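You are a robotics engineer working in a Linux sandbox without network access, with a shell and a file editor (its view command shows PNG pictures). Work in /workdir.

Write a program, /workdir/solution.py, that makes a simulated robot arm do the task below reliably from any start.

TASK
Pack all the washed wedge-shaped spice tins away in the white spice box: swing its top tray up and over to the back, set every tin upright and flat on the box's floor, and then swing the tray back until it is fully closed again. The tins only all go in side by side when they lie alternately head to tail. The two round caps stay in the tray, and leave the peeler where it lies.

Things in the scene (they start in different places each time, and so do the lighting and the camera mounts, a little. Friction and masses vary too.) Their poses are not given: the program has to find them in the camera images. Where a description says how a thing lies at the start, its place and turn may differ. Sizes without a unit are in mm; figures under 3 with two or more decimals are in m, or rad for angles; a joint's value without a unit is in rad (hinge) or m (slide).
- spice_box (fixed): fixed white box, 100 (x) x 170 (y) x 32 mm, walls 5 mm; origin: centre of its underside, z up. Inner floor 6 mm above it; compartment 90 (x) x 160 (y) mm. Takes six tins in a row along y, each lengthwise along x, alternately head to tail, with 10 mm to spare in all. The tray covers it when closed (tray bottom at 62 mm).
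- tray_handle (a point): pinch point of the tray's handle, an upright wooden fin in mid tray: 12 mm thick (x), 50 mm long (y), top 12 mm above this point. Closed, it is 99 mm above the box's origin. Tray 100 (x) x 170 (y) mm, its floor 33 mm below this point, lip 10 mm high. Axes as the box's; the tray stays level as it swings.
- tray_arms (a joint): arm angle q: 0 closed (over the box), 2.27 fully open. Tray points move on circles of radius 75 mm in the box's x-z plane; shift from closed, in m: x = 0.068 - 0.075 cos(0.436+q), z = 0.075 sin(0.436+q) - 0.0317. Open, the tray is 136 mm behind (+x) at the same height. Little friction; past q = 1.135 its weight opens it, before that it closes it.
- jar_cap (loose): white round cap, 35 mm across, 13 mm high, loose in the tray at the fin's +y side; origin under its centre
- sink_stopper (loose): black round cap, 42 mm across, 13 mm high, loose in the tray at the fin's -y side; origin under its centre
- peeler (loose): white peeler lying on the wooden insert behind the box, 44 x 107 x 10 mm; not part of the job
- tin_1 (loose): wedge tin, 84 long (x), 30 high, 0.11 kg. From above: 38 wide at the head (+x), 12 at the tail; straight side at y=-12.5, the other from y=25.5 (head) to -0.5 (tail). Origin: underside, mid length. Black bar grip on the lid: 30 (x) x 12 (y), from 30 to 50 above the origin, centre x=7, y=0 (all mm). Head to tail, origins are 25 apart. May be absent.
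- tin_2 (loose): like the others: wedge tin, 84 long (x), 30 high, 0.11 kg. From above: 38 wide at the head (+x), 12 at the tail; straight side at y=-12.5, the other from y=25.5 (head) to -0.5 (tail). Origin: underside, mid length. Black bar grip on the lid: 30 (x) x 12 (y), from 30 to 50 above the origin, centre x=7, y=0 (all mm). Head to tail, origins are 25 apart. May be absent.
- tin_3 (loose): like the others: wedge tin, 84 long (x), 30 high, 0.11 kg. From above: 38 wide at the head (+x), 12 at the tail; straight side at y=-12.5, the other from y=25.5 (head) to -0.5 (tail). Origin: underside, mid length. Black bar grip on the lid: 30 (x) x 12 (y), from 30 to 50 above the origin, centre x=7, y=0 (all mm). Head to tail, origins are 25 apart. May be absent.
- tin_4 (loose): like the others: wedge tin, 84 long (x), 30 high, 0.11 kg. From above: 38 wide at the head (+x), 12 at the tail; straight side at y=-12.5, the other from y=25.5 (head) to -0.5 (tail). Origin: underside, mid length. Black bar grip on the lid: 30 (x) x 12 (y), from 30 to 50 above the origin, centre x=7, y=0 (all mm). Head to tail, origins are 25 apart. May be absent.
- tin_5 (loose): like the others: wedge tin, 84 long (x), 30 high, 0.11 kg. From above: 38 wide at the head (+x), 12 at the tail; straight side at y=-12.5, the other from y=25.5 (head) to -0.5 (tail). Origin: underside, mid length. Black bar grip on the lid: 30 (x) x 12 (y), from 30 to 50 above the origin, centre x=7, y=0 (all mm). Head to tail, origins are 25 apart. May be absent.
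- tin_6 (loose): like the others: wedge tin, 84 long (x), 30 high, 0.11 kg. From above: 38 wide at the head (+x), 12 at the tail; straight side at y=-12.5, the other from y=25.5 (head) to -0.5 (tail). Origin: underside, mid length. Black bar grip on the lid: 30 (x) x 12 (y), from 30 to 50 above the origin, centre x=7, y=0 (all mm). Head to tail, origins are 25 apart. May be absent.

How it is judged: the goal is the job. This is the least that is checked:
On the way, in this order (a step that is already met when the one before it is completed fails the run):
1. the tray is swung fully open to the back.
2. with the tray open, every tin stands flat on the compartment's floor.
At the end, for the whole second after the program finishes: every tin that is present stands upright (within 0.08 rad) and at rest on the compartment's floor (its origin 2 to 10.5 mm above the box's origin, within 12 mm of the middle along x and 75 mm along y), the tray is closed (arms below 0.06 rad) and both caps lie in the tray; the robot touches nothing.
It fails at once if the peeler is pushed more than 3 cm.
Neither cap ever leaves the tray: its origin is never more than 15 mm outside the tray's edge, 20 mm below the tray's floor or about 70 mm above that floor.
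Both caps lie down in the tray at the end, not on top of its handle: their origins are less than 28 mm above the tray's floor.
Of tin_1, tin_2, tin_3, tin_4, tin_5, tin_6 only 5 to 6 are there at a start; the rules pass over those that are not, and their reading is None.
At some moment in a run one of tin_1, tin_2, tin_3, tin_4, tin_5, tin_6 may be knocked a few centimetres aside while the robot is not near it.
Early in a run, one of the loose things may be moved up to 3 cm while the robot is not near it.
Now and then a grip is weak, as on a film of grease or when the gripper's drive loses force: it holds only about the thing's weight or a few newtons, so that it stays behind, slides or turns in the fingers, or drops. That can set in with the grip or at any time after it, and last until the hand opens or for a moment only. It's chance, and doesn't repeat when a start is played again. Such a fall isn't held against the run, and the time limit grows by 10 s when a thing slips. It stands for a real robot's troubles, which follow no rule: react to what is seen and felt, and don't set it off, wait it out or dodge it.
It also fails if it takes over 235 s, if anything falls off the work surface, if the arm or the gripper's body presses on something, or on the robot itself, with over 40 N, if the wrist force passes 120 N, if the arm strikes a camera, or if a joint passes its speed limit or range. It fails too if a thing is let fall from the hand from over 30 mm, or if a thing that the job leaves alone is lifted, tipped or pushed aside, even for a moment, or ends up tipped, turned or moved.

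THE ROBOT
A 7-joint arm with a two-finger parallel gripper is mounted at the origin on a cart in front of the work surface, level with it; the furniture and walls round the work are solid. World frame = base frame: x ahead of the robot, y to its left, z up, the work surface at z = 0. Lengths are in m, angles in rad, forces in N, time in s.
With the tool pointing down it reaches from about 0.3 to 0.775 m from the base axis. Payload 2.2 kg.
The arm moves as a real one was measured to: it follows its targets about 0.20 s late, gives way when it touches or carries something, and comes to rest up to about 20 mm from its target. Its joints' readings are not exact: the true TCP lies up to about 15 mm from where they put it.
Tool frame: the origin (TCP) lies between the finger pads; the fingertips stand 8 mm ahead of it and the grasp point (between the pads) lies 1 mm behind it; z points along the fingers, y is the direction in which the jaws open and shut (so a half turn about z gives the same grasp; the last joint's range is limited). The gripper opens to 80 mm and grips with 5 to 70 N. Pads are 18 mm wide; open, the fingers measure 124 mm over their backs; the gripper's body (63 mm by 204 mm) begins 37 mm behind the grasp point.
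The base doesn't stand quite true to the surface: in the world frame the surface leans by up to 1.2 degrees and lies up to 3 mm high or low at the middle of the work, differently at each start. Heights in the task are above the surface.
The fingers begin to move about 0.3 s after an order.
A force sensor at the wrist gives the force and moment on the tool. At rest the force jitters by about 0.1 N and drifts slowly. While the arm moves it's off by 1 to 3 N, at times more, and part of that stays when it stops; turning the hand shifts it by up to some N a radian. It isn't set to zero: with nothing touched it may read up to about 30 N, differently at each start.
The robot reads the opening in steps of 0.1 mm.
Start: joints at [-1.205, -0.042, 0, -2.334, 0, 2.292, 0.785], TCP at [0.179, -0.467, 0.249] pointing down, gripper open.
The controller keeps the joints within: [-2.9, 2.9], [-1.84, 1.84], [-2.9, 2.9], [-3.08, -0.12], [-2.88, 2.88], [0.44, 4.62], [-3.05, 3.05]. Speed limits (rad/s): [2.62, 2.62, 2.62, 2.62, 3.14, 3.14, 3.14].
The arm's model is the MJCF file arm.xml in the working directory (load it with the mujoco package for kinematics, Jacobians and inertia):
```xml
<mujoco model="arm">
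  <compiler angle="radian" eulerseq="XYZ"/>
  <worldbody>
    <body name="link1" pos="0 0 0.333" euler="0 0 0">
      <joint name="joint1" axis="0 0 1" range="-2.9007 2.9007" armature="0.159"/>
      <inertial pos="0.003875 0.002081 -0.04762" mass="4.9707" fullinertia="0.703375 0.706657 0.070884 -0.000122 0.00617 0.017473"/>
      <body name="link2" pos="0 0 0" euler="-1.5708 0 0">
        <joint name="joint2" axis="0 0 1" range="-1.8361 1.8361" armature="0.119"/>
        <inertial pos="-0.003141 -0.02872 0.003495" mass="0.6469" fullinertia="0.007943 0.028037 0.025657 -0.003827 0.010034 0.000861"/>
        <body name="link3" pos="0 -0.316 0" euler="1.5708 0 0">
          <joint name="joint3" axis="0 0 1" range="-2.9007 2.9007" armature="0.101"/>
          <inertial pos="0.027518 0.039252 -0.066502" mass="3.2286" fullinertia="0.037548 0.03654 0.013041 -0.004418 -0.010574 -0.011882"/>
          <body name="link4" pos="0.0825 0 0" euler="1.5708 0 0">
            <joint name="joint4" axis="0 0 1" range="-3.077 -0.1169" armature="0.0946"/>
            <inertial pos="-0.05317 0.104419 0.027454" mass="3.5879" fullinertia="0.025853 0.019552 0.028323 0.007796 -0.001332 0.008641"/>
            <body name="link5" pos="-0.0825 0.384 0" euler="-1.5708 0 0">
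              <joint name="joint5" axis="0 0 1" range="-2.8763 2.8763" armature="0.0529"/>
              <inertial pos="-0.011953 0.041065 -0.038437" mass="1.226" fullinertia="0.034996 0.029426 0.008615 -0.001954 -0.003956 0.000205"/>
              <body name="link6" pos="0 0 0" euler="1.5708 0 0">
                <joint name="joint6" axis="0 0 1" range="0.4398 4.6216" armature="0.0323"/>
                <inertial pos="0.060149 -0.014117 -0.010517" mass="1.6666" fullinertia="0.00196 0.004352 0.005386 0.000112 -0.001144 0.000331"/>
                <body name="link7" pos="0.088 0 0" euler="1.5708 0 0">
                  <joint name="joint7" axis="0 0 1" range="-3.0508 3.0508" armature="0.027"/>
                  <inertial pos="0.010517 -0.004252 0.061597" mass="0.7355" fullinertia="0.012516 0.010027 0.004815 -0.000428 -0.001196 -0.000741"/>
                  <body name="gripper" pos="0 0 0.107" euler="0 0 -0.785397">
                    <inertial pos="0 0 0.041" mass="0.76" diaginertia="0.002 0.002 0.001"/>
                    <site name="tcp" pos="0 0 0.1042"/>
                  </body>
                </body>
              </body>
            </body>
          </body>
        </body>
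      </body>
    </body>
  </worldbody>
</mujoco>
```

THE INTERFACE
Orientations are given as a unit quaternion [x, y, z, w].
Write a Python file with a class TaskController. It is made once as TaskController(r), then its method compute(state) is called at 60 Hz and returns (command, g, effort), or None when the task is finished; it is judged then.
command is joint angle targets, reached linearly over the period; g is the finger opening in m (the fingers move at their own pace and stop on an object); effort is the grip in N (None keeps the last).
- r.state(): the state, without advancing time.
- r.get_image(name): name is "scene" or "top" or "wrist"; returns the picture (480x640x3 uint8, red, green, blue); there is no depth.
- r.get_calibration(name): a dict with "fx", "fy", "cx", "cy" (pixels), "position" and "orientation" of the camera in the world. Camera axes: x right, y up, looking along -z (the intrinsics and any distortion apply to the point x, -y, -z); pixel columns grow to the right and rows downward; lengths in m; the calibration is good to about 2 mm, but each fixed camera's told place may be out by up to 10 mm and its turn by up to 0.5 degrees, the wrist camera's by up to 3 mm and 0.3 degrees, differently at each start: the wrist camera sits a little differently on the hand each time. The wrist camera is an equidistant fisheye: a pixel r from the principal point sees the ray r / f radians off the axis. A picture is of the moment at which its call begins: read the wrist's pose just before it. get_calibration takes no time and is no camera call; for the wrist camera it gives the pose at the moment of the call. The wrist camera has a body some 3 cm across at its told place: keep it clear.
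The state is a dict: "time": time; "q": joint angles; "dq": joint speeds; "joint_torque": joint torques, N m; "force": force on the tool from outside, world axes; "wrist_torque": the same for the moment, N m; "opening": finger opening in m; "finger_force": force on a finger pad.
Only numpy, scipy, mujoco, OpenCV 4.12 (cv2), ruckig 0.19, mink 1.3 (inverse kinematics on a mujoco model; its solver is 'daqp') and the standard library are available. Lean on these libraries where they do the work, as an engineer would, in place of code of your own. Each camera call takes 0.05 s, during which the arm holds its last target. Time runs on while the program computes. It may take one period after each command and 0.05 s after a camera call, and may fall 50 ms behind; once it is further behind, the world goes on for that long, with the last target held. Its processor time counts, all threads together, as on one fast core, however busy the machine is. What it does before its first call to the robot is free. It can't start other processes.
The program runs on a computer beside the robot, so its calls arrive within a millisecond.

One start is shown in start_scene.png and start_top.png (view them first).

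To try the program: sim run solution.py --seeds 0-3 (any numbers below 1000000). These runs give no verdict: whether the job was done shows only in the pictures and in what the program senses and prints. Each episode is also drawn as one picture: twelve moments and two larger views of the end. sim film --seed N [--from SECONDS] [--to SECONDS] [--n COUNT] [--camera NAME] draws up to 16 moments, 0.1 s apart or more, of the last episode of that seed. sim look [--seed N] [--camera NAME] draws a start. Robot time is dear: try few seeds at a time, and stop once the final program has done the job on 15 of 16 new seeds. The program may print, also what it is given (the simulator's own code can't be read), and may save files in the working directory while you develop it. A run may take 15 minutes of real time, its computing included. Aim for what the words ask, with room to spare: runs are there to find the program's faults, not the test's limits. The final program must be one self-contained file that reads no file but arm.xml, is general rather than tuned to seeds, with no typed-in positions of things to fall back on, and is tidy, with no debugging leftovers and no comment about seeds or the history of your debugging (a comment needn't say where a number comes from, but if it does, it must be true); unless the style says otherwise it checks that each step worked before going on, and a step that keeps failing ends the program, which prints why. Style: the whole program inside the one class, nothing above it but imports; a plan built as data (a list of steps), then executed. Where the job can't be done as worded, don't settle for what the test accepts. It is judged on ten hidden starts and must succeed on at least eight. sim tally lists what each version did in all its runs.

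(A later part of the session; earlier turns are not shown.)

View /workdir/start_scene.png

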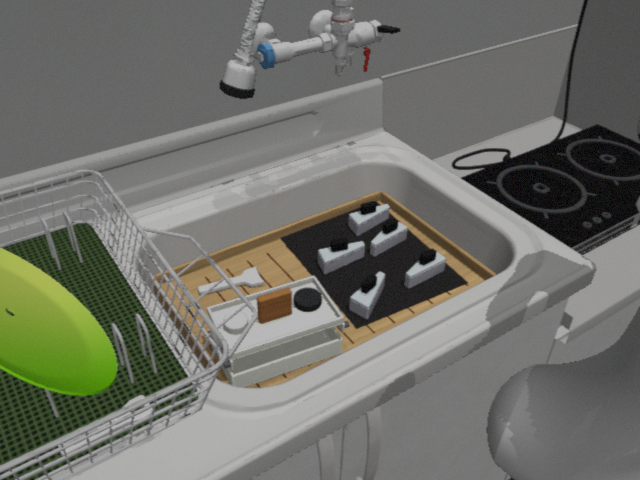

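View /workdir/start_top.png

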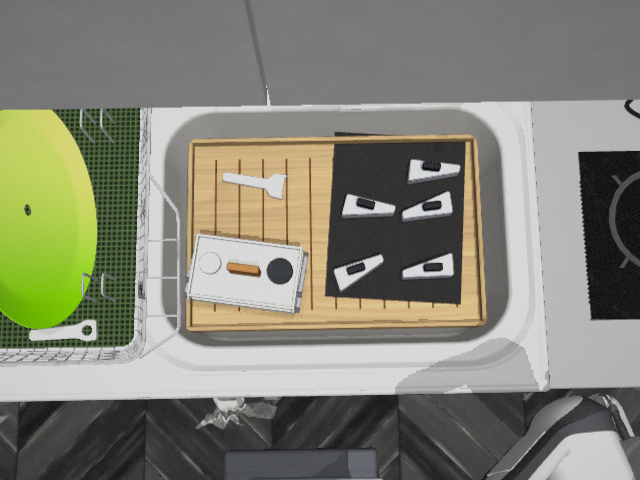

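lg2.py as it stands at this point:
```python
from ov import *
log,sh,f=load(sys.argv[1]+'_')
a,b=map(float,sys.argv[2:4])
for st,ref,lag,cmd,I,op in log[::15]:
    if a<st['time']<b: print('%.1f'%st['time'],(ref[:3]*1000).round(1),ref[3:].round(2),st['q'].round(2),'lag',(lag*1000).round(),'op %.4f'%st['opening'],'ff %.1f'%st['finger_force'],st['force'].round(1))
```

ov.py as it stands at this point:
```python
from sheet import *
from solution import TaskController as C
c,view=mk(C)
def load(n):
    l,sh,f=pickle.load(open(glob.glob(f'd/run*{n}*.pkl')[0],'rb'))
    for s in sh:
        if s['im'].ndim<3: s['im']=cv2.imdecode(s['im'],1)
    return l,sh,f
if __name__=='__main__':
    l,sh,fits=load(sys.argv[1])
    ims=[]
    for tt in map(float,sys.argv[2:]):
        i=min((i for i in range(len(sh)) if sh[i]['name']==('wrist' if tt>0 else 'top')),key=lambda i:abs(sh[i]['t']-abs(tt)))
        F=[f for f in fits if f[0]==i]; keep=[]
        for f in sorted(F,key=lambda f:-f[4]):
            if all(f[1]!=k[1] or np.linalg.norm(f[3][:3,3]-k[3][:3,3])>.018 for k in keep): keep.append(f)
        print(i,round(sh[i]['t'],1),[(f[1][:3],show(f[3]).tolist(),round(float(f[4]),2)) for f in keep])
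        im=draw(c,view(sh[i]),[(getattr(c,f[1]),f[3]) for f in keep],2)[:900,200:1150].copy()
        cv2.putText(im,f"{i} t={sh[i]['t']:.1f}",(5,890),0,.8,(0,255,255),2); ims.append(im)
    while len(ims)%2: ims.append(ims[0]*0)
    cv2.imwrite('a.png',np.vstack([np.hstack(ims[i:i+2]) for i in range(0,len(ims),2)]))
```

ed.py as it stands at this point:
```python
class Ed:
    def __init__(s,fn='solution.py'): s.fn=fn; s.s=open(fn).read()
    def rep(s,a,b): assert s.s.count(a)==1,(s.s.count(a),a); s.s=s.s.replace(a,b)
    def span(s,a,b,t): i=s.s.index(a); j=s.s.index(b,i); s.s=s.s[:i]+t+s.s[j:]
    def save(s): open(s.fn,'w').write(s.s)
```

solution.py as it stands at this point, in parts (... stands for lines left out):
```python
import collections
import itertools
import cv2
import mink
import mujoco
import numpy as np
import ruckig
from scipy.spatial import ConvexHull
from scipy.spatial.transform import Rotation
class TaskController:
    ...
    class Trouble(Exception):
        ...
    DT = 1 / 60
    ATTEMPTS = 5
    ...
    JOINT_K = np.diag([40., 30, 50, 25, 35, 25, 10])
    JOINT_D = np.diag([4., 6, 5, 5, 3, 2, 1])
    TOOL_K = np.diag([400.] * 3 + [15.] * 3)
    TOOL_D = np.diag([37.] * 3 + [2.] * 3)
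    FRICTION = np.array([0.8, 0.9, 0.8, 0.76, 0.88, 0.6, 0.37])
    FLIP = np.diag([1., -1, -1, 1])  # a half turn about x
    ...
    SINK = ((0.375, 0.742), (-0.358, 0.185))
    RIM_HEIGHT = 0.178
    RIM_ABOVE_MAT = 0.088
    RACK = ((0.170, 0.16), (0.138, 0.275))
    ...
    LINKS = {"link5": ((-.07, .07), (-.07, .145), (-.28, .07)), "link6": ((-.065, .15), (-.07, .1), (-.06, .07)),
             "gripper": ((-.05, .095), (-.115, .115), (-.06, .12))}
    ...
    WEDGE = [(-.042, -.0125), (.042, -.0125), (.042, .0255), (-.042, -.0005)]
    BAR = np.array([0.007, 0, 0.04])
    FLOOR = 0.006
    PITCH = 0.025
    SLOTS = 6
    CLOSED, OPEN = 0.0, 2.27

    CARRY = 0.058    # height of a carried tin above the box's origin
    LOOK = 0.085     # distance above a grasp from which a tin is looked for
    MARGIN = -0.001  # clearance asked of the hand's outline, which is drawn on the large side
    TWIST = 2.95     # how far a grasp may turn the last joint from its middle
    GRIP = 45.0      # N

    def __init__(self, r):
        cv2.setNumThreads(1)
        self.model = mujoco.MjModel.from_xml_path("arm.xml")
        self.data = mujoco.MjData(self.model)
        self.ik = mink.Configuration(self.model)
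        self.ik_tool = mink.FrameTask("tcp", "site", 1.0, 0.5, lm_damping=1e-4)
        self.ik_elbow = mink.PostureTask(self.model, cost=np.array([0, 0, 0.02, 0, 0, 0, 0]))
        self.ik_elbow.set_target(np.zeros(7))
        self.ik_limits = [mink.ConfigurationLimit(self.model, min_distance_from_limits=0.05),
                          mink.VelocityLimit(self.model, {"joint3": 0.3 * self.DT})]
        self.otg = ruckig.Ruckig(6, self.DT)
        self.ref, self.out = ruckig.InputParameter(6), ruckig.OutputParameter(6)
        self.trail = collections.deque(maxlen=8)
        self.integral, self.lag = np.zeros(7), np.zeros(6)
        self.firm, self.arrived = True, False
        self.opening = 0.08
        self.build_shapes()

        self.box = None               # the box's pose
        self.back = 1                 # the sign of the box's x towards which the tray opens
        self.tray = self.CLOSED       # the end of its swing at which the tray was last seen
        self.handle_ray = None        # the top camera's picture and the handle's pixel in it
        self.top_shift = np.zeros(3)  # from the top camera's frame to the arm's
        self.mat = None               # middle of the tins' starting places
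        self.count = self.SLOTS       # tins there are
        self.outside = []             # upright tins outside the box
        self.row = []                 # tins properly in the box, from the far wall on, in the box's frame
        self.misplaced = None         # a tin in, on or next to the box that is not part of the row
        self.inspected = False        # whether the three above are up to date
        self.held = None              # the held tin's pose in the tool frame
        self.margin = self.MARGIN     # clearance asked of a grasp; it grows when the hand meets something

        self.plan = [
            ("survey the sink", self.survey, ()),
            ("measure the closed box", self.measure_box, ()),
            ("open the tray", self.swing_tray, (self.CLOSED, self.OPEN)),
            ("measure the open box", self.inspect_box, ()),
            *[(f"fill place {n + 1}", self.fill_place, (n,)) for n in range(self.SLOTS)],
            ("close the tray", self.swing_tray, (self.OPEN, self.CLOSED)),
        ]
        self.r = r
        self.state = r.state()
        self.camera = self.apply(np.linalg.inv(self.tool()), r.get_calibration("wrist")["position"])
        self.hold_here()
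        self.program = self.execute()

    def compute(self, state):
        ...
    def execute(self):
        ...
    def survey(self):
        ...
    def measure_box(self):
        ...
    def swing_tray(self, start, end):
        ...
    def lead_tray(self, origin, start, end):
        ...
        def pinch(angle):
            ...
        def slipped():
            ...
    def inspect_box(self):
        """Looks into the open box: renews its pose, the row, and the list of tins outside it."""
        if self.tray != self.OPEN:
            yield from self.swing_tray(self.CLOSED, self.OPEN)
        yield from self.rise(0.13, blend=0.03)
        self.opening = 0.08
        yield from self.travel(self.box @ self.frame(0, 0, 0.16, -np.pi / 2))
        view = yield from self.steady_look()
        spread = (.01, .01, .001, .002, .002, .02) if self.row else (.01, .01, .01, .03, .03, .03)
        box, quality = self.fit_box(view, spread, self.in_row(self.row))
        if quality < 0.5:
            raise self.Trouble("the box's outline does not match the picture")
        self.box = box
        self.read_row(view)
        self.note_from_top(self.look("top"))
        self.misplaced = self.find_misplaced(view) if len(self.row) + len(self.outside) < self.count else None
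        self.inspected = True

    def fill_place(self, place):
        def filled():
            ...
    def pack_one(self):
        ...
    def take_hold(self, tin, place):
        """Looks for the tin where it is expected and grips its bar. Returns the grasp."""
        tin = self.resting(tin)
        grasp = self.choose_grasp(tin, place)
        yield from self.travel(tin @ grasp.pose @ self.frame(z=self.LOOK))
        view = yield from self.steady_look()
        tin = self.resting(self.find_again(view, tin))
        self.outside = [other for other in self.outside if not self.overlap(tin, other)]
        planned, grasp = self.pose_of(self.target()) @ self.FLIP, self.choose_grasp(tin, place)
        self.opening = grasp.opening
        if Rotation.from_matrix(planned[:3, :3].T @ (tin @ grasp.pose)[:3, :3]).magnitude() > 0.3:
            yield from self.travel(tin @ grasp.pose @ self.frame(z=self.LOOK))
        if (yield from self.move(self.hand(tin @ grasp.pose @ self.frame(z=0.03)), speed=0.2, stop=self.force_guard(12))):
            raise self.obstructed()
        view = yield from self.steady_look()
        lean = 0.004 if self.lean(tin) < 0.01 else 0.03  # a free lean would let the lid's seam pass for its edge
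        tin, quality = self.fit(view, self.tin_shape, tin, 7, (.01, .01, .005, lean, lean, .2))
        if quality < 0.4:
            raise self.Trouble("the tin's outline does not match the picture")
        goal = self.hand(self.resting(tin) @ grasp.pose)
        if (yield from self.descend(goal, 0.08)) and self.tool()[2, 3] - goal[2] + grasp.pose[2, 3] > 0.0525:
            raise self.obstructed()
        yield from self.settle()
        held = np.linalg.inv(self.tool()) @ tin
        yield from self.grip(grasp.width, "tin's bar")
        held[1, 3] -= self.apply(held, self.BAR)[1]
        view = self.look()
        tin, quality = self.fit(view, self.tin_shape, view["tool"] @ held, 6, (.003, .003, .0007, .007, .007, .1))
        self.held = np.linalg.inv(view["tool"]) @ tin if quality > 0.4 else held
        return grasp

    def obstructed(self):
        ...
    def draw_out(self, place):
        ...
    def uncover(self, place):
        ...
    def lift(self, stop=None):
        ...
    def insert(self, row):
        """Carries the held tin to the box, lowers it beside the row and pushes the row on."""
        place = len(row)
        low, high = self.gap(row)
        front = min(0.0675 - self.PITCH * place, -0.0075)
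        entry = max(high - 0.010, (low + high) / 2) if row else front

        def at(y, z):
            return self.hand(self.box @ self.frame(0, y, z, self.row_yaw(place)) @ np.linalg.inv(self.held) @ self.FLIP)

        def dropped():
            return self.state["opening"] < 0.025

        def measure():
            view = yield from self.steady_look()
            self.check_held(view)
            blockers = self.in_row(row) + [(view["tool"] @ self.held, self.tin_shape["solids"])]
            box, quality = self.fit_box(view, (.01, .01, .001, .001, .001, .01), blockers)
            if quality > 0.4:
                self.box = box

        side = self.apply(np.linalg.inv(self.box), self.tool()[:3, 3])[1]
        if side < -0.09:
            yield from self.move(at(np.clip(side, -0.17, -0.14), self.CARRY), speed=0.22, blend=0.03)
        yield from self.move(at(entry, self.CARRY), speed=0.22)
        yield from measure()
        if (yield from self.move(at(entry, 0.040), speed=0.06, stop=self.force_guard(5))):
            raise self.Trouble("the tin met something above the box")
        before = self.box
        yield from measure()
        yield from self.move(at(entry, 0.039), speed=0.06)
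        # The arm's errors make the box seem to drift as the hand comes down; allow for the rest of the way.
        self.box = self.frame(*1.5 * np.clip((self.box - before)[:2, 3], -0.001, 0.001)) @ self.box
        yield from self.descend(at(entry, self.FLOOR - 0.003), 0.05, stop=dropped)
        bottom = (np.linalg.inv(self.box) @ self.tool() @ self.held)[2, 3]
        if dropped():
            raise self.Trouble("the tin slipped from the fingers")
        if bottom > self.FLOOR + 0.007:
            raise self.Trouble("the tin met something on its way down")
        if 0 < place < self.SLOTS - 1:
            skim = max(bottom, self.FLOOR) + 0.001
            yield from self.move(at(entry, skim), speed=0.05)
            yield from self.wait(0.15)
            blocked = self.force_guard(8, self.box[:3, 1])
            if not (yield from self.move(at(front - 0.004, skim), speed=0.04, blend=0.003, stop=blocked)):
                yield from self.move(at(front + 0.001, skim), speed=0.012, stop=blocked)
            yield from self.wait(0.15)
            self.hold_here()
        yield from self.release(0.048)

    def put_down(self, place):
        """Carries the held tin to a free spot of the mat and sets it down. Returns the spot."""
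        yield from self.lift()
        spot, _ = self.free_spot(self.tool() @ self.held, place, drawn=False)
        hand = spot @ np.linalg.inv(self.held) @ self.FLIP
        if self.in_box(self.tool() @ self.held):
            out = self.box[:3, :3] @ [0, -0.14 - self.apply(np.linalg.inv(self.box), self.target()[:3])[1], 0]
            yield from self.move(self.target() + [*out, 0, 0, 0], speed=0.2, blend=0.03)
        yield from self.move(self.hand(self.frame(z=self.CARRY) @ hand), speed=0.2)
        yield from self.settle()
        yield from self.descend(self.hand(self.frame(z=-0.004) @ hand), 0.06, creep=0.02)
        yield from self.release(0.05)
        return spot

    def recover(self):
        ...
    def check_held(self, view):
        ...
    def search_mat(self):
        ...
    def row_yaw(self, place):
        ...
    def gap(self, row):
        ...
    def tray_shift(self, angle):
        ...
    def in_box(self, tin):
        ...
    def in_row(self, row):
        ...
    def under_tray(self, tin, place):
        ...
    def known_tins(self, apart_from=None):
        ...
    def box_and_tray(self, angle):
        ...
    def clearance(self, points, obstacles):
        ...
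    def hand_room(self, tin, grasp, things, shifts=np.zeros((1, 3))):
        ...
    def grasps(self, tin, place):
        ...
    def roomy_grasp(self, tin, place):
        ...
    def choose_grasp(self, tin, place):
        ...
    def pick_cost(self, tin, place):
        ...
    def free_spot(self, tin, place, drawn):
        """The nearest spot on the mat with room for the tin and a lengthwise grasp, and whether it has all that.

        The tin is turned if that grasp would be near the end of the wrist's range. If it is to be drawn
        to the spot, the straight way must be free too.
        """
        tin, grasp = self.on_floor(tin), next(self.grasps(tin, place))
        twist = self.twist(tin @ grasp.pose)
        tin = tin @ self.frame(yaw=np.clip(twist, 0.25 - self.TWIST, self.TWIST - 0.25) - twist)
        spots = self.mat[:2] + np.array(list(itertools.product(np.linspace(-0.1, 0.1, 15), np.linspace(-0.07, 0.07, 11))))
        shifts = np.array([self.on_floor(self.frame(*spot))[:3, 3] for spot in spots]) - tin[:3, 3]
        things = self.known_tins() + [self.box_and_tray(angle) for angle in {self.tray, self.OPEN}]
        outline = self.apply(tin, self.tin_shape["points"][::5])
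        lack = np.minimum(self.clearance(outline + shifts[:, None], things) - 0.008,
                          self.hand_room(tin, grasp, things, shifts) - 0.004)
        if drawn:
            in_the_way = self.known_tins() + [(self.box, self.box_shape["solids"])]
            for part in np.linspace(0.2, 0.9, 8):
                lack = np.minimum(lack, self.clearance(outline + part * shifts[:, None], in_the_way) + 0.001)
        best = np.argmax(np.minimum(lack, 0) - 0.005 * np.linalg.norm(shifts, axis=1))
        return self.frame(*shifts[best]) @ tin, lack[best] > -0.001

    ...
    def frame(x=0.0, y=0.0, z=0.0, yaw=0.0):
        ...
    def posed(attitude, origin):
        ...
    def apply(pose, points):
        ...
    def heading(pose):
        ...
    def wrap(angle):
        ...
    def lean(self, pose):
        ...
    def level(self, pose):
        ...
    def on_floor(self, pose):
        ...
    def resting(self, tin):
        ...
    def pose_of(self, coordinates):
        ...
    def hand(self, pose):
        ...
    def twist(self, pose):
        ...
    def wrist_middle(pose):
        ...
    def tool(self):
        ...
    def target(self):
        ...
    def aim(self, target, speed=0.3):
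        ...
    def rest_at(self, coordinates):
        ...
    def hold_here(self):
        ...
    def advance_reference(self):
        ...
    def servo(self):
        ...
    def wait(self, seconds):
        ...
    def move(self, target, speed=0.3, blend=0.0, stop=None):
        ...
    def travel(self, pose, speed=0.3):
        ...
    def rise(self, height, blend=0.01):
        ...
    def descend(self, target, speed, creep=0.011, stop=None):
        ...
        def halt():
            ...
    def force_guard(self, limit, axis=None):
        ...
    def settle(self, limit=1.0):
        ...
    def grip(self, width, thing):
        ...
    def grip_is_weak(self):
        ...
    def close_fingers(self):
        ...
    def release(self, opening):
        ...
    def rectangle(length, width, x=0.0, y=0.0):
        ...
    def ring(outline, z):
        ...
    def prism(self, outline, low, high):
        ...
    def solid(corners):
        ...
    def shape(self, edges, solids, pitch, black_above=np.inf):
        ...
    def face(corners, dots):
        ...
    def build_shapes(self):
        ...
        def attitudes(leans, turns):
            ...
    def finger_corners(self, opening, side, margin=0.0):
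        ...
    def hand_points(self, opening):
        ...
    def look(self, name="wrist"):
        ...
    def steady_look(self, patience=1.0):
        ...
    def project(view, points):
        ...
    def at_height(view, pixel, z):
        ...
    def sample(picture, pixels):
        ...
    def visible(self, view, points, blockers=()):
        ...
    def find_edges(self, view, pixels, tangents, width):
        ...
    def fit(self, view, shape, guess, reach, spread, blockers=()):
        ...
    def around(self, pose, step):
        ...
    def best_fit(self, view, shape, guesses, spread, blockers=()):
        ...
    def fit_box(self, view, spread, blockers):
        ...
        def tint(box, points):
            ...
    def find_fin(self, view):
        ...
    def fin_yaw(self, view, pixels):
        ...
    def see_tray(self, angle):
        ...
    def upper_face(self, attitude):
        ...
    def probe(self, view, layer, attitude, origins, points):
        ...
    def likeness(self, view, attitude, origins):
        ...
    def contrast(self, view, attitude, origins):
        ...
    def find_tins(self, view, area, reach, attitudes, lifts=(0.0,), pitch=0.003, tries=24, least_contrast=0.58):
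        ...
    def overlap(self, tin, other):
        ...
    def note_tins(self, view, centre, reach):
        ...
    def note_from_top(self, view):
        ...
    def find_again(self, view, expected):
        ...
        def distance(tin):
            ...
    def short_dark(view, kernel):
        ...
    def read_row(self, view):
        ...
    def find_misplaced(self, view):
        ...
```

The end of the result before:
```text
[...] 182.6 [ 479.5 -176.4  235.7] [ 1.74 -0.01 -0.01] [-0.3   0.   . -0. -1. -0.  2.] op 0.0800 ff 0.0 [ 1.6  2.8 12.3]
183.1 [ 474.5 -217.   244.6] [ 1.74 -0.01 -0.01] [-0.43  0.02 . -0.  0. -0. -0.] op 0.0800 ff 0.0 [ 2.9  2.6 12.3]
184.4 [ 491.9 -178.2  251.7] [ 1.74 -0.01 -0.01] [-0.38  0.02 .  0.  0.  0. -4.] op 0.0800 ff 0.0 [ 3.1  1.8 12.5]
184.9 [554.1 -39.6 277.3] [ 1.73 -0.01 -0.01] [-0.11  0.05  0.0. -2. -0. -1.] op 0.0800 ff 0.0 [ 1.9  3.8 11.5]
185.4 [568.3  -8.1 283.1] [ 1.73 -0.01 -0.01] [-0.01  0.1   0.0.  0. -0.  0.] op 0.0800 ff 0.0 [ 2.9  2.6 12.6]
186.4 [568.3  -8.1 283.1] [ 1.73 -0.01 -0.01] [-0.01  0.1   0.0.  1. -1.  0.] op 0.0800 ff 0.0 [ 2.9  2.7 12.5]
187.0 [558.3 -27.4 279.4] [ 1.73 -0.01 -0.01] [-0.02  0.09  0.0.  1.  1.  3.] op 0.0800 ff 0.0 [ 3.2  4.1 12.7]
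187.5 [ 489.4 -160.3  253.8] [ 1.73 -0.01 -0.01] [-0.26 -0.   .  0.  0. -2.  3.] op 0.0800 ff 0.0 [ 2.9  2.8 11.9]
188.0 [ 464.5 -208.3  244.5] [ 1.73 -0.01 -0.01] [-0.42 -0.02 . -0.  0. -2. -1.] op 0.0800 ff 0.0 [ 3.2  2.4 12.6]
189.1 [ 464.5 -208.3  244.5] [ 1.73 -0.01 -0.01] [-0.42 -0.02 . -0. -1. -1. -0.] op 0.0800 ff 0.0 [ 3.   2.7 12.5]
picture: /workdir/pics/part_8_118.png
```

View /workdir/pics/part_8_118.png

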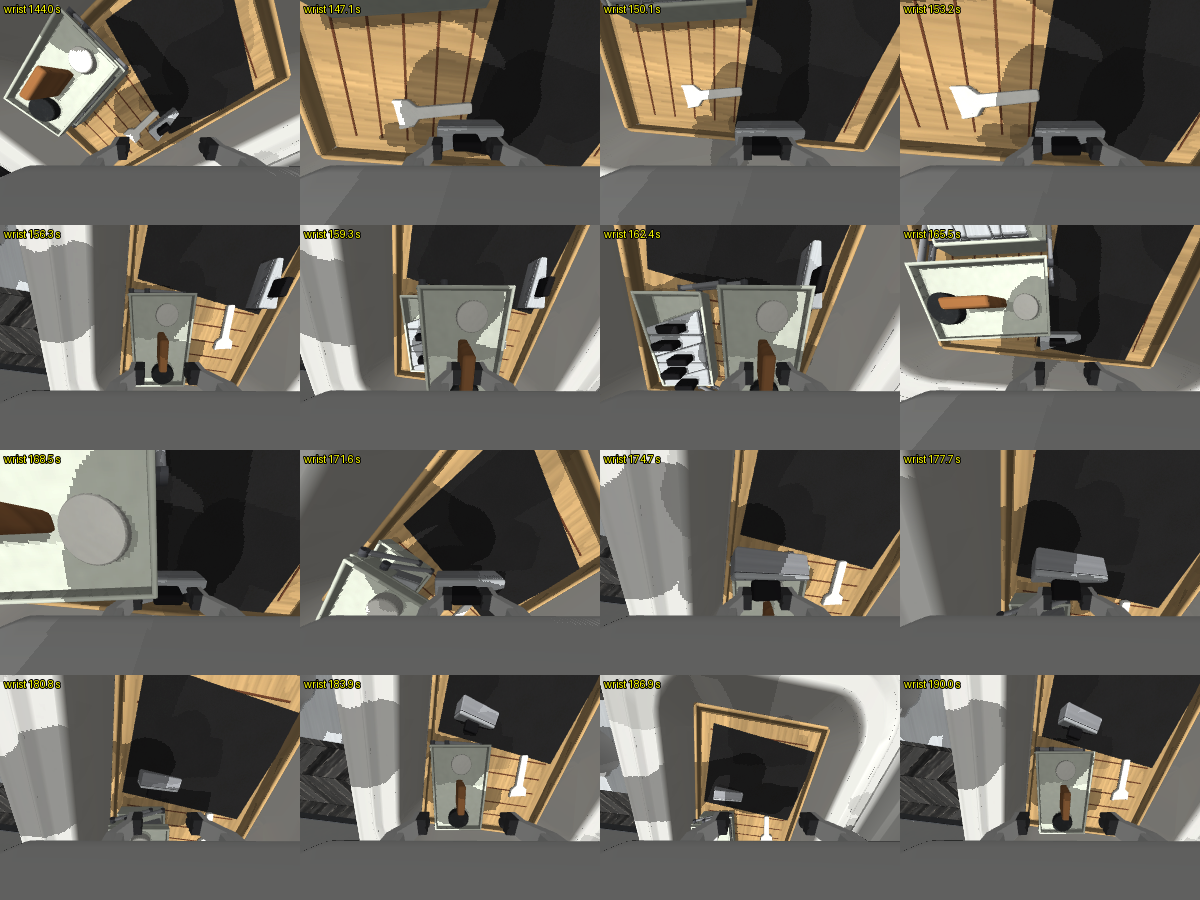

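```bash
cd /workdir; python lg2.py 074 50.5 53.5 | cut -c1-48,95-220; python lg2.py 074 92.5 95 | cut -c1-48,95-220; grep -A4 "^seed 117: ran" o.txt | grep row | cut -c1-200; cat > fn.py <<'EOF'
from ov import *
M=[]
for n in '032 033 034 035 036 037 038 042 068 069 070 071 072 073 074 075'.split():
    l,sh,f=load(n+'_'); F=np.array([x[0]['force'] for x in l]); op=np.array([x[0]['opening'] for x in l]); g=np.array([x[5] for x in l]); z=np.array([x[1][2] for x in l])
    m=(g==0)&(op>.027)&(op<.032)&(z>.18); e=np.flatnonzero(np.diff(np.r_[0,m,0])).reshape(-1,2)
    M.append(round(max(np.linalg.norm(F[a:b]-F[a+20],axis=1).max() for a,b in e if b-a>30),1))
print(M)
EOF
python fn.py; sim film --seed 117 --from 51 --to 53 --n 4 --camera wrist
```

View /workdir/pics/part_9_117.png

```text
50.7 [ 539.3 -291.8  163.9] [-0.34 -0.01 -0.01] g [-0. -0. -0. -1. -1.  0.] op 0.0466 ff 0.0 [ -8.8  10.6 -11. ]
50.9 [ 539.3 -291.8  163.3] [-0.34 -0.01 -0.01] g [-0. -0. -1. -0.  0.  0.] op 0.0441 ff 0.0 [-8.8 10.4 -9.5]
51.2 [ 539.3 -291.2  156.1] [-0.34 -0.01 -0.01] g [-0. -0. -0. -0. -0.  1.] op 0.0439 ff 0.0 [-8.4 10.6 -8.9]
51.5 [ 539.5 -290.1  143.4] [-0.34 -0.01 -0.01] g [ 0.  0.  0. -1. -1.  1.] op 0.0439 ff 0.0 [ -8.8  10.8 -10.4]
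51.7 [ 539.5 -289.8  145.6] [-0.34 -0.01 -0.01] g [-1.  0.  0.  1.  3. -0.] op 0.0439 ff 0.0 [-8.5 10.7 -9.3]
52.0 [ 539.6 -289.6  140.7] [-0.34 -0.01 -0.01] g [ 0.  0. -0. -1. -1. -0.] op 0.0439 ff 0.0 [-8.5 10.7 -9.5]
52.2 [ 539.6 -289.3  135.7] [-0.34 -0.01 -0.01] g [ 0.  0. -0. -1. -0. -0.] op 0.0439 ff 0.0 [-8.7 10.6 -9.4]
52.5 [ 539.4 -289.6  143.5] [-0.34 -0.01 -0.01] g [-1.  0.  0.  1.  3.  0.] op 0.0439 ff 0.0 [ -8.8  10.5 -10.2]
52.7 [ 539.  -289.3  182.3] [-0.34 -0.01 -0.01] g [-1.  1.  0.  2.  3.  0.] op 0.0439 ff 0.0 [ -8.1  11.1 -10.7]
53.0 [ 538.8 -289.   214.6] [-0.34 -0.01 -0.01] g [-1.  0.  0.  1.  1.  0.] op 0.0439 ff 0.0 [-8.9 10.6 -9. ]
53.2 [ 538.7 -289.   217.3] [-0.34 -0.01 -0.01] g [-0.  0.  1.  1.  0.  0.] op 0.0439 ff 0.0 [ -8.5  10.6 -10. ]
53.5 [ 538.7 -289.   217.3] [-0.34 -0.01 -0.01] g [0. 0. 0. 1. 0. 0.] op 0.0443 ff 0.0 [ -8.6  10.5 -10. ]
92.6 [ 539.5 -290.2  145.8] [-0.34 -0.01 -0.01] g [ 0.  0.  0. -1. -1.  1.] op 0.0439 ff 0.0 [-9.2 10.7 -9.8]
92.9 [ 539.5 -289.9  145.7] [-0.34 -0.01 -0.01] g [-0.  0. -0.  0.  1. -1.] op 0.0439 ff 0.0 [-8.4 10.6 -9.8]
93.1 [ 539.5 -289.7  142.7] [-0.34 -0.01 -0.01] g [-0.  0.  0.  0.  1. -1.] op 0.0439 ff 0.0 [-8.9 10.6 -9.6]
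93.4 [ 539.6 -289.4  137.7] [-0.34 -0.01 -0.01] g [ 0.  0. -0. -1. -1. -1.] op 0.0439 ff 0.0 [-8.3 10.4 -9.5]
93.6 [ 539.4 -289.7  137.9] [-0.34 -0.01 -0.01] g [-0.  0. -0.  1.  2.  1.] op 0.0439 ff 0.0 [-9.  10.7 -8.2]
93.9 [ 539.2 -289.5  164.2] [-0.34 -0.01 -0.01] g [-1.  0.  1.  2.  3.  1.] op 0.0439 ff 0.0 [ -8.7  11.5 -10.8]
94.1 [ 538.8 -289.2  206. ] [-0.34 -0.01 -0.01] g [-1.  1. -0.  2.  3.  1.] op 0.0439 ff 0.0 [-8.  10.4 -8.9]
94.4 [ 538.7 -289.1  217. ] [-0.34 -0.01 -0.01] g [-0.  0.  1.  0. -0.  0.] op 0.0439 ff 0.0 [-8.5 10.6 -9.5]
94.6 [ 538.7 -289.1  217. ] [-0.34 -0.01 -0.01] g [-0.  0.  0.  1.  0.  0.] op 0.0439 ff 0.0 [-8.5 10.3 -9.8]
94.9 [ 538.7 -289.1  217. ] [-0.34 -0.01 -0.01] g [ 0.  0.  0.  0. -0.  0.] op 0.0564 ff 0.0 [ -8.5  10.3 -10. ]
    15.3 row [] out 6 mis None box [493.7, 0.6, 87.4, -2.0, -0.4, -0.5]
[np.float64(2.9), np.float64(4.4), np.float64(3.0), np.float64(2.3), np.float64(3.4), np.float64(2.6), np.float64(4.1), np.float64(6.0), np.float64(3.6), np.float64(4.2), np.float64(4.4), np.float64(3.0), np.float64(2.4), np.float64(4.2), np.float64(6.1), np.float64(3.8)]
picture: /workdir/pics/part_9_117.png
```

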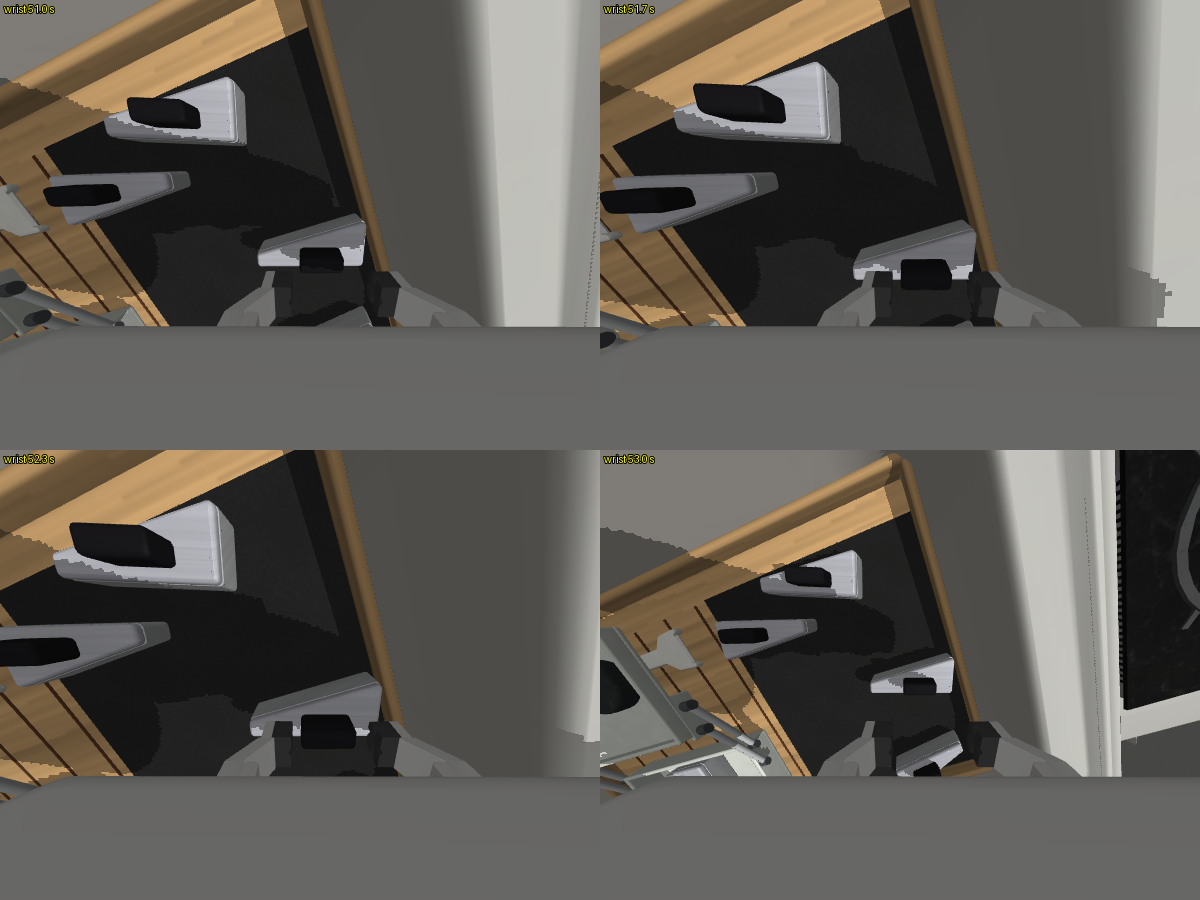

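```bash
cd /workdir; cat > e.py <<'EOF'
from ed import Ed
e=Ed()
e.span("""        side = self.apply(np.linalg.inv(self.box), self.tool()[:3, 3])[1]
""","""        yield from measure()
        if (yield from self.move(at(entry, 0.040)""","""        x, y, _ = self.apply(np.linalg.inv(self.box), self.tool()[:3, 3])
        route = [(at(entry, self.CARRY), 0.0)]
        if y < -0.09:
            route.insert(0, (at(self.LANE, self.CARRY), 0.03))
        if y > self.LANE and self.back * x > 0.05:
            route.insert(0, (self.target() + [*self.box[:3, 1] * (self.LANE - y), 0, 0, 0], 0.005))
        for target, blend in route:
            if (yield from self.move(target, 0.22, blend, stop=self.force_guard(11))):
                raise self.Trouble("the tin met something on its way to the box")
""")
e.rep("""    LOOK = 0.085 ""","""    LANE = -0.16     # the box's y along which a carried tin clears the open tray however it is turned
    LOOK = 0.085 """)
e.rep("""            out = self.box[:3, :3] @ [0, -0.14 - self.apply(np.linalg.inv(self.box), self.target()[:3])[1], 0]
""","""            out = self.box[:3, 1] * (self.LANE - self.apply(np.linalg.inv(self.box), self.target()[:3])[1])
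""")
e.rep("""        if drawn:
            in_the_way""","""        lack = np.minimum(lack, -0.135 - self.apply(np.linalg.inv(self.box), self.apply(tin, self.BAR) + shifts)[:, 1])
        if drawn:
            in_the_way""")
e.rep("grasp.pose[2, 3] > 0.0525:","grasp.pose[2, 3] > 0.0535:")
e.rep("""        if quality < 0.5:
            raise self.Trouble("the box's outline""","""        if quality < 0.5:
            self.tray = None
            raise self.Trouble("the box's outline""")
e.rep("# the end of its swing at which the tray was last seen","# the end of its swing at which the tray was last seen; None if in doubt")
e.save()
EOF
python e.py; cat solution.py wrap.py > w.py; sim run w.py --seeds 118 > o.txt; grep -v " row " o.txt | cut -c1-160
```

```text
seed 118: ran (190.82 s, 12.63 s of it while the program computed)
  peaks (forces smoothed over 0.04 s; joint_speed as a share of its limit): {'wrist_N': 8.66, 'joint_speed': 0.53}
  printed:
      21.3 held [-1.0, 8.2, -46.4, -89.9, -0.0, -0.2] clear 32.8 h 0.0460 w 0.030 q3 -0.00 q7 0.84 at [ 0.45 -0.05  0.13 -0.12 -0.02 -0.01] out 5
      36.8 held [-0.4, -6.4, -46.0, 89.8, 0.1, 0.1] clear 0.8 h 0.0460 w 0.030 q3 -0.00 q7 0.52 at [ 0.56 -0.05  0.13  0.19 -0.01 -0.01] out 3
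      54.1 held [-0.9, 7.7, -46.3, -90.1, -0.1, -0.1] clear 6.9 h 0.0460 w 0.030 q3 0.00 q7 0.91 at [ 0.67  0.03  0.13 -0.07 -0.01 -0.01] out 2
      72.5 held [-17.6, 1.3, -43.3, -1.4, 14.2, -0.4] clear 11.4 h 0.0460 w 0.012 q3 0.00 q7 -1.03 at [ 0.49  0.07  0.13  1.54  0.24 -0.02] out 1
      81.0 held [-0.7, -6.4, -46.0, 90.0, 0.0, 0.1] clear 10.9 h 0.0460 w 0.030 q3 0.00 q7 0.88 at [ 0.5   0.02  0.13 -0.03 -0.01 -0.01] out 1
      97.5 held [-5.8, 0.6, -46.6, -0.3, 0.2, -0.0] clear 3.7 h 0.0460 w 0.012 q3 -0.00 q7 -0.72 at [ 0.59  0.05  0.13  1.61 -0.01 -0.01] out 0
      105.8 held [-0.3, 7.9, -46.3, -90.6, 0.0, -0.1] clear 10.9 h 0.0460 w 0.030 q3 -0.00 q7 -2.33 at [ 0.58  0.02  0.13  3.17 -0.01 -0.01] out 0
      136.7 held [-0.7, -7.1, -46.2, 90.4, 0.0, 0.1] clear 42.7 h 0.0460 w 0.030 q3 0.00 q7 -2.66 at [ 0.66 -0.13  0.13  3.26 -0.01 -0.01] out 0
      157.5 held [-0.3, -6.3, -46.1, 90.1, 0.1, 0.1] clear 6.4 h 0.0460 w 0.030 q3 0.00 q7 -2.54 at [ 0.66 -0.05  0.13  3.26 -0.01 -0.01] out 0
    164.2 s, fill place 6: the grip on the tin went weak
      169.9 held [-0.4, -6.3, -46.0, 90.0, 0.1, 0.1] clear 6.0 h 0.0460 w 0.030 q3 -0.00 q7 -2.56 at [ 0.66 -0.06  0.13  3.27 -0.01 -0.01] out 0
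    Done: 6 tins packed and the tray closed
    saved d/run077_15170.pkl
seed 118 drawn, picture: /workdir/pics/film_101_118.png
1 run
```

```bash
cd /workdir; sed -n 12,135p solution.py; sed -n 205,440p solution.py; awk 'length>130{print FNR": long"}' solution.py; python - <<'EOF'
import ast,re
s=open('solution.py').read(); t=ast.parse(s)
print([type(n).__name__ for n in t.body])
c=t.body[-1]
for n in c.body:
    names=[n.name] if isinstance(n,(ast.FunctionDef,ast.ClassDef)) else [x.id for x in ast.walk(n) if isinstance(x,ast.Name) and isinstance(x.ctx,ast.Store)]
    for k in names:
        if not re.search(r'self\.'+k+r'\b',s): print('unused',k)
print(re.findall(r'(?i)seed|debug|todo',s))
EOF
```

```text

class TaskController:
    """Opens the spice box's tray, packs the tins head to tail and closes the tray again.

    Things are found by colour and then measured by fitting their edges in the wrist camera's picture.
    A tin is held by the two ends of its bar, which keeps the fingers clear of its neighbours' bars. It
    is lowered into the near half of the box and pushes the row on towards the far wall, so that the hand
    never has to go to the end of the sink. A tin that stands too close to something for this grasp is
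    first drawn out into the open.

    Poses are 4x4 matrices in the frame that the joint readings give. The box's frame is turned so that
    the tins come from its -y side. Motions are generators that yield once a control period.
    """

    class Trouble(Exception):
        """A step did not work; the message says why."""

    Grasp = collections.namedtuple("Grasp", "pose opening width clearance", defaults=[0.0])

    DT = 1 / 60
    ATTEMPTS = 5

    # A model of the arm's own servo: stiffness and damping in the joints and at the tool, and dry friction.
    JOINT_K = np.diag([40., 30, 50, 25, 35, 25, 10])
    JOINT_D = np.diag([4., 6, 5, 5, 3, 2, 1])
    TOOL_K = np.diag([400.] * 3 + [15.] * 3)
    TOOL_D = np.diag([37.] * 3 + [2.] * 3)
    FRICTION = np.array([0.8, 0.9, 0.8, 0.76, 0.88, 0.6, 0.37])

    FLIP = np.diag([1., -1, -1, 1])  # a half turn about x

    # Furniture to keep clear of: the sink's opening (x range, y range), its rim, and the dish rack's
    # basket and overhanging handle (nearest y, lowest z).
    SINK = ((0.375, 0.742), (-0.358, 0.185))
    RIM_HEIGHT = 0.178
    RIM_ABOVE_MAT = 0.088
    RACK = ((0.170, 0.16), (0.138, 0.275))

    # Boxes round the links that can hide tins from the top camera.
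    LINKS = {"link5": ((-.07, .07), (-.07, .145), (-.28, .07)), "link6": ((-.065, .15), (-.07, .1), (-.06, .07)),
             "gripper": ((-.05, .095), (-.115, .115), (-.06, .12))}

    # A tin's outline and the middle of its bar; the box's floor, row and tray.
    WEDGE = [(-.042, -.0125), (.042, -.0125), (.042, .0255), (-.042, -.0005)]
    BAR = np.array([0.007, 0, 0.04])
    FLOOR = 0.006
    PITCH = 0.025
    SLOTS = 6
    CLOSED, OPEN = 0.0, 2.27

    CARRY = 0.058    # height of a carried tin above the box's origin
    LANE = -0.16     # the box's y along which a carried tin clears the open tray however it is turned
    LOOK = 0.085     # distance above a grasp from which a tin is looked for
    MARGIN = -0.001  # clearance asked of the hand's outline, which is drawn on the large side
    TWIST = 2.95     # how far a grasp may turn the last joint from its middle
    GRIP = 45.0      # N

    def __init__(self, r):
        cv2.setNumThreads(1)
        self.model = mujoco.MjModel.from_xml_path("arm.xml")
        self.data = mujoco.MjData(self.model)
        self.ik = mink.Configuration(self.model)
        self.ik_tool = mink.FrameTask("tcp", "site", 1.0, 0.5, lm_damping=1e-4)
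        self.ik_elbow = mink.PostureTask(self.model, cost=np.array([0, 0, 0.02, 0, 0, 0, 0]))
        self.ik_elbow.set_target(np.zeros(7))
        self.ik_limits = [mink.ConfigurationLimit(self.model, min_distance_from_limits=0.05),
                          mink.VelocityLimit(self.model, {"joint3": 0.3 * self.DT})]
        self.otg = ruckig.Ruckig(6, self.DT)
        self.ref, self.out = ruckig.InputParameter(6), ruckig.OutputParameter(6)
        self.trail = collections.deque(maxlen=8)
        self.integral, self.lag = np.zeros(7), np.zeros(6)
        self.firm, self.arrived = True, False
        self.opening = 0.08
        self.build_shapes()

        self.box = None               # the box's pose
        self.back = 1                 # the sign of the box's x towards which the tray opens
        self.tray = self.CLOSED       # the end of its swing at which the tray was last seen; None if in doubt
        self.handle_ray = None        # the top camera's picture and the handle's pixel in it
        self.top_shift = np.zeros(3)  # from the top camera's frame to the arm's
        self.mat = None               # middle of the tins' starting places
        self.count = self.SLOTS       # tins there are
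        self.outside = []             # upright tins outside the box
        self.row = []                 # tins properly in the box, from the far wall on, in the box's frame
        self.misplaced = None         # a tin in, on or next to the box that is not part of the row
        self.inspected = False        # whether the three above are up to date
        self.held = None              # the held tin's pose in the tool frame
        self.margin = self.MARGIN     # clearance asked of a grasp; it grows when the hand meets something

        self.plan = [
            ("survey the sink", self.survey, ()),
            ("measure the closed box", self.measure_box, ()),
            ("open the tray", self.swing_tray, (self.CLOSED, self.OPEN)),
            ("measure the open box", self.inspect_box, ()),
            *[(f"fill place {n + 1}", self.fill_place, (n,)) for n in range(self.SLOTS)],
            ("close the tray", self.swing_tray, (self.OPEN, self.CLOSED)),
        ]
        self.r = r
        self.state = r.state()
        self.camera = self.apply(np.linalg.inv(self.tool()), r.get_calibration("wrist")["position"])
        self.hold_here()
        self.program = self.execute()

    def compute(self, state):
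        self.state = state
        try:
            next(self.program)
        except StopIteration:
            return None
        return self.servo(), self.opening, self.GRIP

    def execute(self):
        """Runs the plan. Each step checks its own result and raises Trouble if it did not work."""
        for name, step, arguments in self.plan:
            for attempt in range(1, self.ATTEMPTS + 1):
                try:
                    yield from step(*arguments)
                    break
                except self.Trouble as trouble:
                    print(f"{self.state['time']:.1f} s, {name}: {trouble}")
                    if attempt == self.ATTEMPTS:
                        print(f"Stopped: could not {name} in {attempt} attempts: {trouble}")
                        return
        print(f"Done: {len(self.row)} tins packed and the tray closed")
        for to_go, angle in zip(range(len(angles) - 1, -1, -1), angles):
            speed = min(0.06, 0.012 + 0.006 * to_go)
            if (yield from self.move(pinch(angle), speed, blend=0.16 * speed * (to_go > 0), stop=slipped)):
                raise self.Trouble("the handle slipped from the fingers")
        yield from self.wait(0.4)

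    def inspect_box(self):
        """Looks into the open box: renews its pose, the row, and the list of tins outside it."""
        if self.tray != self.OPEN:
            yield from self.swing_tray(self.CLOSED, self.OPEN)
        yield from self.rise(0.13, blend=0.03)
        self.opening = 0.08
        yield from self.travel(self.box @ self.frame(0, 0, 0.16, -np.pi / 2))
        view = yield from self.steady_look()
        spread = (.01, .01, .001, .002, .002, .02) if self.row else (.01, .01, .01, .03, .03, .03)
        box, quality = self.fit_box(view, spread, self.in_row(self.row))
        if quality < 0.5:
            self.tray = None
            raise self.Trouble("the box's outline does not match the picture")
        self.box = box
        self.read_row(view)
        self.note_from_top(self.look("top"))
        self.misplaced = self.find_misplaced(view) if len(self.row) + len(self.outside) < self.count else None
        self.inspected = True

    def fill_place(self, place):
        def filled():
            return self.misplaced is None and (len(self.row) > place or len(self.row) >= self.count and not self.outside)

        if not self.inspected:
            yield from self.inspect_box()
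        if filled():
            return
        self.inspected = False
        trouble = self.Trouble("the tin is not in its place in the row")
        try:
            yield from self.pack_one()
        except self.Trouble as cause:
            trouble = cause
            yield from self.recover()
        yield from self.inspect_box()
        if not filled():
            raise trouble

    # ------------------------------------------------------------------ handling a tin

    def pack_one(self):
        """Adds a tin to the row; but first deals with a misplaced tin, or with a row that leaves no room."""
        row = self.row
        low, high = self.gap(row)
        if self.misplaced is not None:
            tin = self.misplaced
        elif high - low < 0.004:
            tin, row = self.box @ row[-1], row[:-1]
        elif self.outside:
            tin = min(self.outside, key=lambda t: self.pick_cost(t, len(row)))
        else:
            tin = yield from self.search_mat()
        if tin is None or self.under_tray(tin, len(row)):
            tin = yield from self.uncover(len(row))
        for _ in range(3):
            grasp = yield from self.take_hold(tin, len(row))
            if grasp.width > 0.02:
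                break
            tin = yield from self.draw_out(len(row))
            self.margin = self.MARGIN
        else:
            raise self.Trouble("the tin cannot be brought into the open")
        self.margin = self.MARGIN
        if (yield from self.lift(stop=self.grip_is_weak)):
            raise self.Trouble("the grip on the tin went weak")
        if self.check_held((yield from self.steady_look(0.3))) > 0.004:
            raise self.Trouble("the tin slid in the fingers")
        yield from self.insert(row)

    def take_hold(self, tin, place):
        """Looks for the tin where it is expected and grips its bar. Returns the grasp."""
        tin = self.resting(tin)
        grasp = self.choose_grasp(tin, place)
        yield from self.travel(tin @ grasp.pose @ self.frame(z=self.LOOK))
        view = yield from self.steady_look()
        tin = self.resting(self.find_again(view, tin))
        self.outside = [other for other in self.outside if not self.overlap(tin, other)]
        planned, grasp = self.pose_of(self.target()) @ self.FLIP, self.choose_grasp(tin, place)
        self.opening = grasp.opening
        if Rotation.from_matrix(planned[:3, :3].T @ (tin @ grasp.pose)[:3, :3]).magnitude() > 0.3:
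            yield from self.travel(tin @ grasp.pose @ self.frame(z=self.LOOK))
        if (yield from self.move(self.hand(tin @ grasp.pose @ self.frame(z=0.03)), speed=0.2, stop=self.force_guard(12))):
            raise self.obstructed()
        view = yield from self.steady_look()
        lean = 0.004 if self.lean(tin) < 0.01 else 0.03  # a free lean would let the lid's seam pass for its edge
        tin, quality = self.fit(view, self.tin_shape, tin, 7, (.01, .01, .005, lean, lean, .2))
        if quality < 0.4:
            raise self.Trouble("the tin's outline does not match the picture")
        goal = self.hand(self.resting(tin) @ grasp.pose)
        if (yield from self.descend(goal, 0.08)) and self.tool()[2, 3] - goal[2] + grasp.pose[2, 3] > 0.0535:
            raise self.obstructed()
        yield from self.settle()
        held = np.linalg.inv(self.tool()) @ tin
        yield from self.grip(grasp.width, "tin's bar")
        held[1, 3] -= self.apply(held, self.BAR)[1]
        view = self.look()
        tin, quality = self.fit(view, self.tin_shape, view["tool"] @ held, 6, (.003, .003, .0007, .007, .007, .1))
        self.held = np.linalg.inv(view["tool"]) @ tin if quality > 0.4 else held
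        return grasp

    def obstructed(self):
        self.margin += 0.007
        return self.Trouble("the hand met something above the tin")

    def draw_out(self, place):
        """Moves the held tin, just off the mat if there is a way, to where it can be taken lengthwise."""
        tin = self.tool() @ self.held
        spot, way_is_free = self.free_spot(tin, place, drawn=True)
        if way_is_free:
            yield from self.move(self.target() + [0, 0, 0.005, 0, 0, 0], speed=0.05, blend=0.001)
            end = spot @ np.linalg.inv(self.on_floor(tin)) @ self.pose_of(self.target()) @ self.FLIP
            blocked = self.force_guard(12)
            yield from self.move(self.hand(end), speed=0.12, stop=lambda: blocked() or self.grip_is_weak())
            yield from self.wait(0.1)
            yield from self.descend(self.target() - [0, 0, 0.008, 0, 0, 0], 0.02)
            spot = self.on_floor(self.tool() @ self.held)
            yield from self.release(0.03)
        else:
            spot = yield from self.put_down(place)
        yield from self.rise(0.13)
        self.opening = 0.06
        return spot

    def uncover(self, place):
        """Closes the tray to get at a tin beneath it, moves the tin into the open and opens the tray again."""
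        yield from self.swing_tray(self.OPEN, self.CLOSED)
        edge = self.box @ self.frame(self.back * 0.12, -0.085)
        self.opening = 0.08
        yield from self.travel(edge @ self.frame(0, 0, 0.17, -np.pi / 2))
        tins = self.note_tins((yield from self.steady_look()), edge, (0.09, 0.07))
        if not tins:
            raise self.Trouble("a tin is missing")
        yield from self.take_hold(max(tins, key=lambda tin: tin[:3, 3] @ self.box[:3, 1]), place)
        spot = yield from self.put_down(place)
        yield from self.rise(0.155)
        self.margin = self.MARGIN
        yield from self.swing_tray(self.CLOSED, self.OPEN)
        return spot

    def lift(self, stop=None):
        """Raises the held tin to carrying height, first sliding it out from under the tray and its arms."""
        corners = self.apply(np.linalg.inv(self.box) @ self.tool() @ self.held, self.tin_corners)
        covered = (np.abs(self.back * corners[:, 0] - 0.103) < 0.092) & (corners[:, 1] > -0.105)
        if self.tray == self.OPEN and covered.any() and corners[:, 1].mean() < -0.09:
            shift = self.box[:3, :3] @ [0, -0.105 - corners[covered, 1].max(), 0.003]
            yield from self.move(self.target() + [*shift, 0, 0, 0], speed=0.06)
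        height = max(self.CARRY - corners[:, 2].min(), 0)
        return (yield from self.move(self.target() + [0, 0, height, 0, 0, 0], speed=0.12, stop=stop))

    def insert(self, row):
        """Carries the held tin to the box, lowers it beside the row and pushes the row on."""
        place = len(row)
        low, high = self.gap(row)
        front = min(0.0675 - self.PITCH * place, -0.0075)
        entry = max(high - 0.010, (low + high) / 2) if row else front

        def at(y, z):
            return self.hand(self.box @ self.frame(0, y, z, self.row_yaw(place)) @ np.linalg.inv(self.held) @ self.FLIP)

        def dropped():
            return self.state["opening"] < 0.025

        def measure():
            view = yield from self.steady_look()
            self.check_held(view)
            blockers = self.in_row(row) + [(view["tool"] @ self.held, self.tin_shape["solids"])]
            box, quality = self.fit_box(view, (.01, .01, .001, .001, .001, .01), blockers)
            if quality > 0.4:
                self.box = box

        x, y, _ = self.apply(np.linalg.inv(self.box), self.tool()[:3, 3])
        route = [(at(entry, self.CARRY), 0.0)]
        if y < -0.09:
            route.insert(0, (at(self.LANE, self.CARRY), 0.03))
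        if y > self.LANE and self.back * x > 0.05:
            route.insert(0, (self.target() + [*self.box[:3, 1] * (self.LANE - y), 0, 0, 0], 0.005))
        for target, blend in route:
            if (yield from self.move(target, 0.22, blend, stop=self.force_guard(11))):
                raise self.Trouble("the tin met something on its way to the box")
        yield from measure()
        if (yield from self.move(at(entry, 0.040), speed=0.06, stop=self.force_guard(5))):
            raise self.Trouble("the tin met something above the box")
        before = self.box
        yield from measure()
        yield from self.move(at(entry, 0.039), speed=0.06)
        # The arm's errors make the box seem to drift as the hand comes down; allow for the rest of the way.
        self.box = self.frame(*1.5 * np.clip((self.box - before)[:2, 3], -0.001, 0.001)) @ self.box
        yield from self.descend(at(entry, self.FLOOR - 0.003), 0.05, stop=dropped)
        bottom = (np.linalg.inv(self.box) @ self.tool() @ self.held)[2, 3]
        if dropped():
            raise self.Trouble("the tin slipped from the fingers")
        if bottom > self.FLOOR + 0.007:
            raise self.Trouble("the tin met something on its way down")
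        if 0 < place < self.SLOTS - 1:
            skim = max(bottom, self.FLOOR) + 0.001
            yield from self.move(at(entry, skim), speed=0.05)
            yield from self.wait(0.15)
            blocked = self.force_guard(8, self.box[:3, 1])
            if not (yield from self.move(at(front - 0.004, skim), speed=0.04, blend=0.003, stop=blocked)):
                yield from self.move(at(front + 0.001, skim), speed=0.012, stop=blocked)
            yield from self.wait(0.15)
            self.hold_here()
        yield from self.release(0.048)

    def put_down(self, place):
        """Carries the held tin to a free spot of the mat and sets it down. Returns the spot."""
        yield from self.lift()
        spot, _ = self.free_spot(self.tool() @ self.held, place, drawn=False)
        hand = spot @ np.linalg.inv(self.held) @ self.FLIP
        if self.in_box(self.tool() @ self.held):
            out = self.box[:3, 1] * (self.LANE - self.apply(np.linalg.inv(self.box), self.target()[:3])[1])
            yield from self.move(self.target() + [*out, 0, 0, 0], speed=0.2, blend=0.03)
        yield from self.move(self.hand(self.frame(z=self.CARRY) @ hand), speed=0.2)
        yield from self.settle()
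        yield from self.descend(self.hand(self.frame(z=-0.004) @ hand), 0.06, creep=0.02)
        yield from self.release(0.05)
        return spot

    def recover(self):
        """Empties the hand, and notes where the tins below it stand now."""
        if self.held is not None:
            yield from self.close_fingers()
            tin = self.tool() @ self.held
            rest = self.on_floor(tin)
            if self.state["opening"] < 0.004:
                self.held = None
            elif self.in_box(tin) or tin[2, 3] > rest[2, 3] + 0.04:
                yield from self.put_down(len(self.row))
            else:
                yield from self.descend(self.target() + [0, 0, rest[2, 3] - tin[2, 3] - 0.003, 0, 0, 0], 0.06)
['Import', 'Import', 'Import', 'Import', 'Import', 'Import', 'Import', 'ImportFrom', 'ImportFrom', 'ClassDef']
unused __init__
unused compute
[]
```

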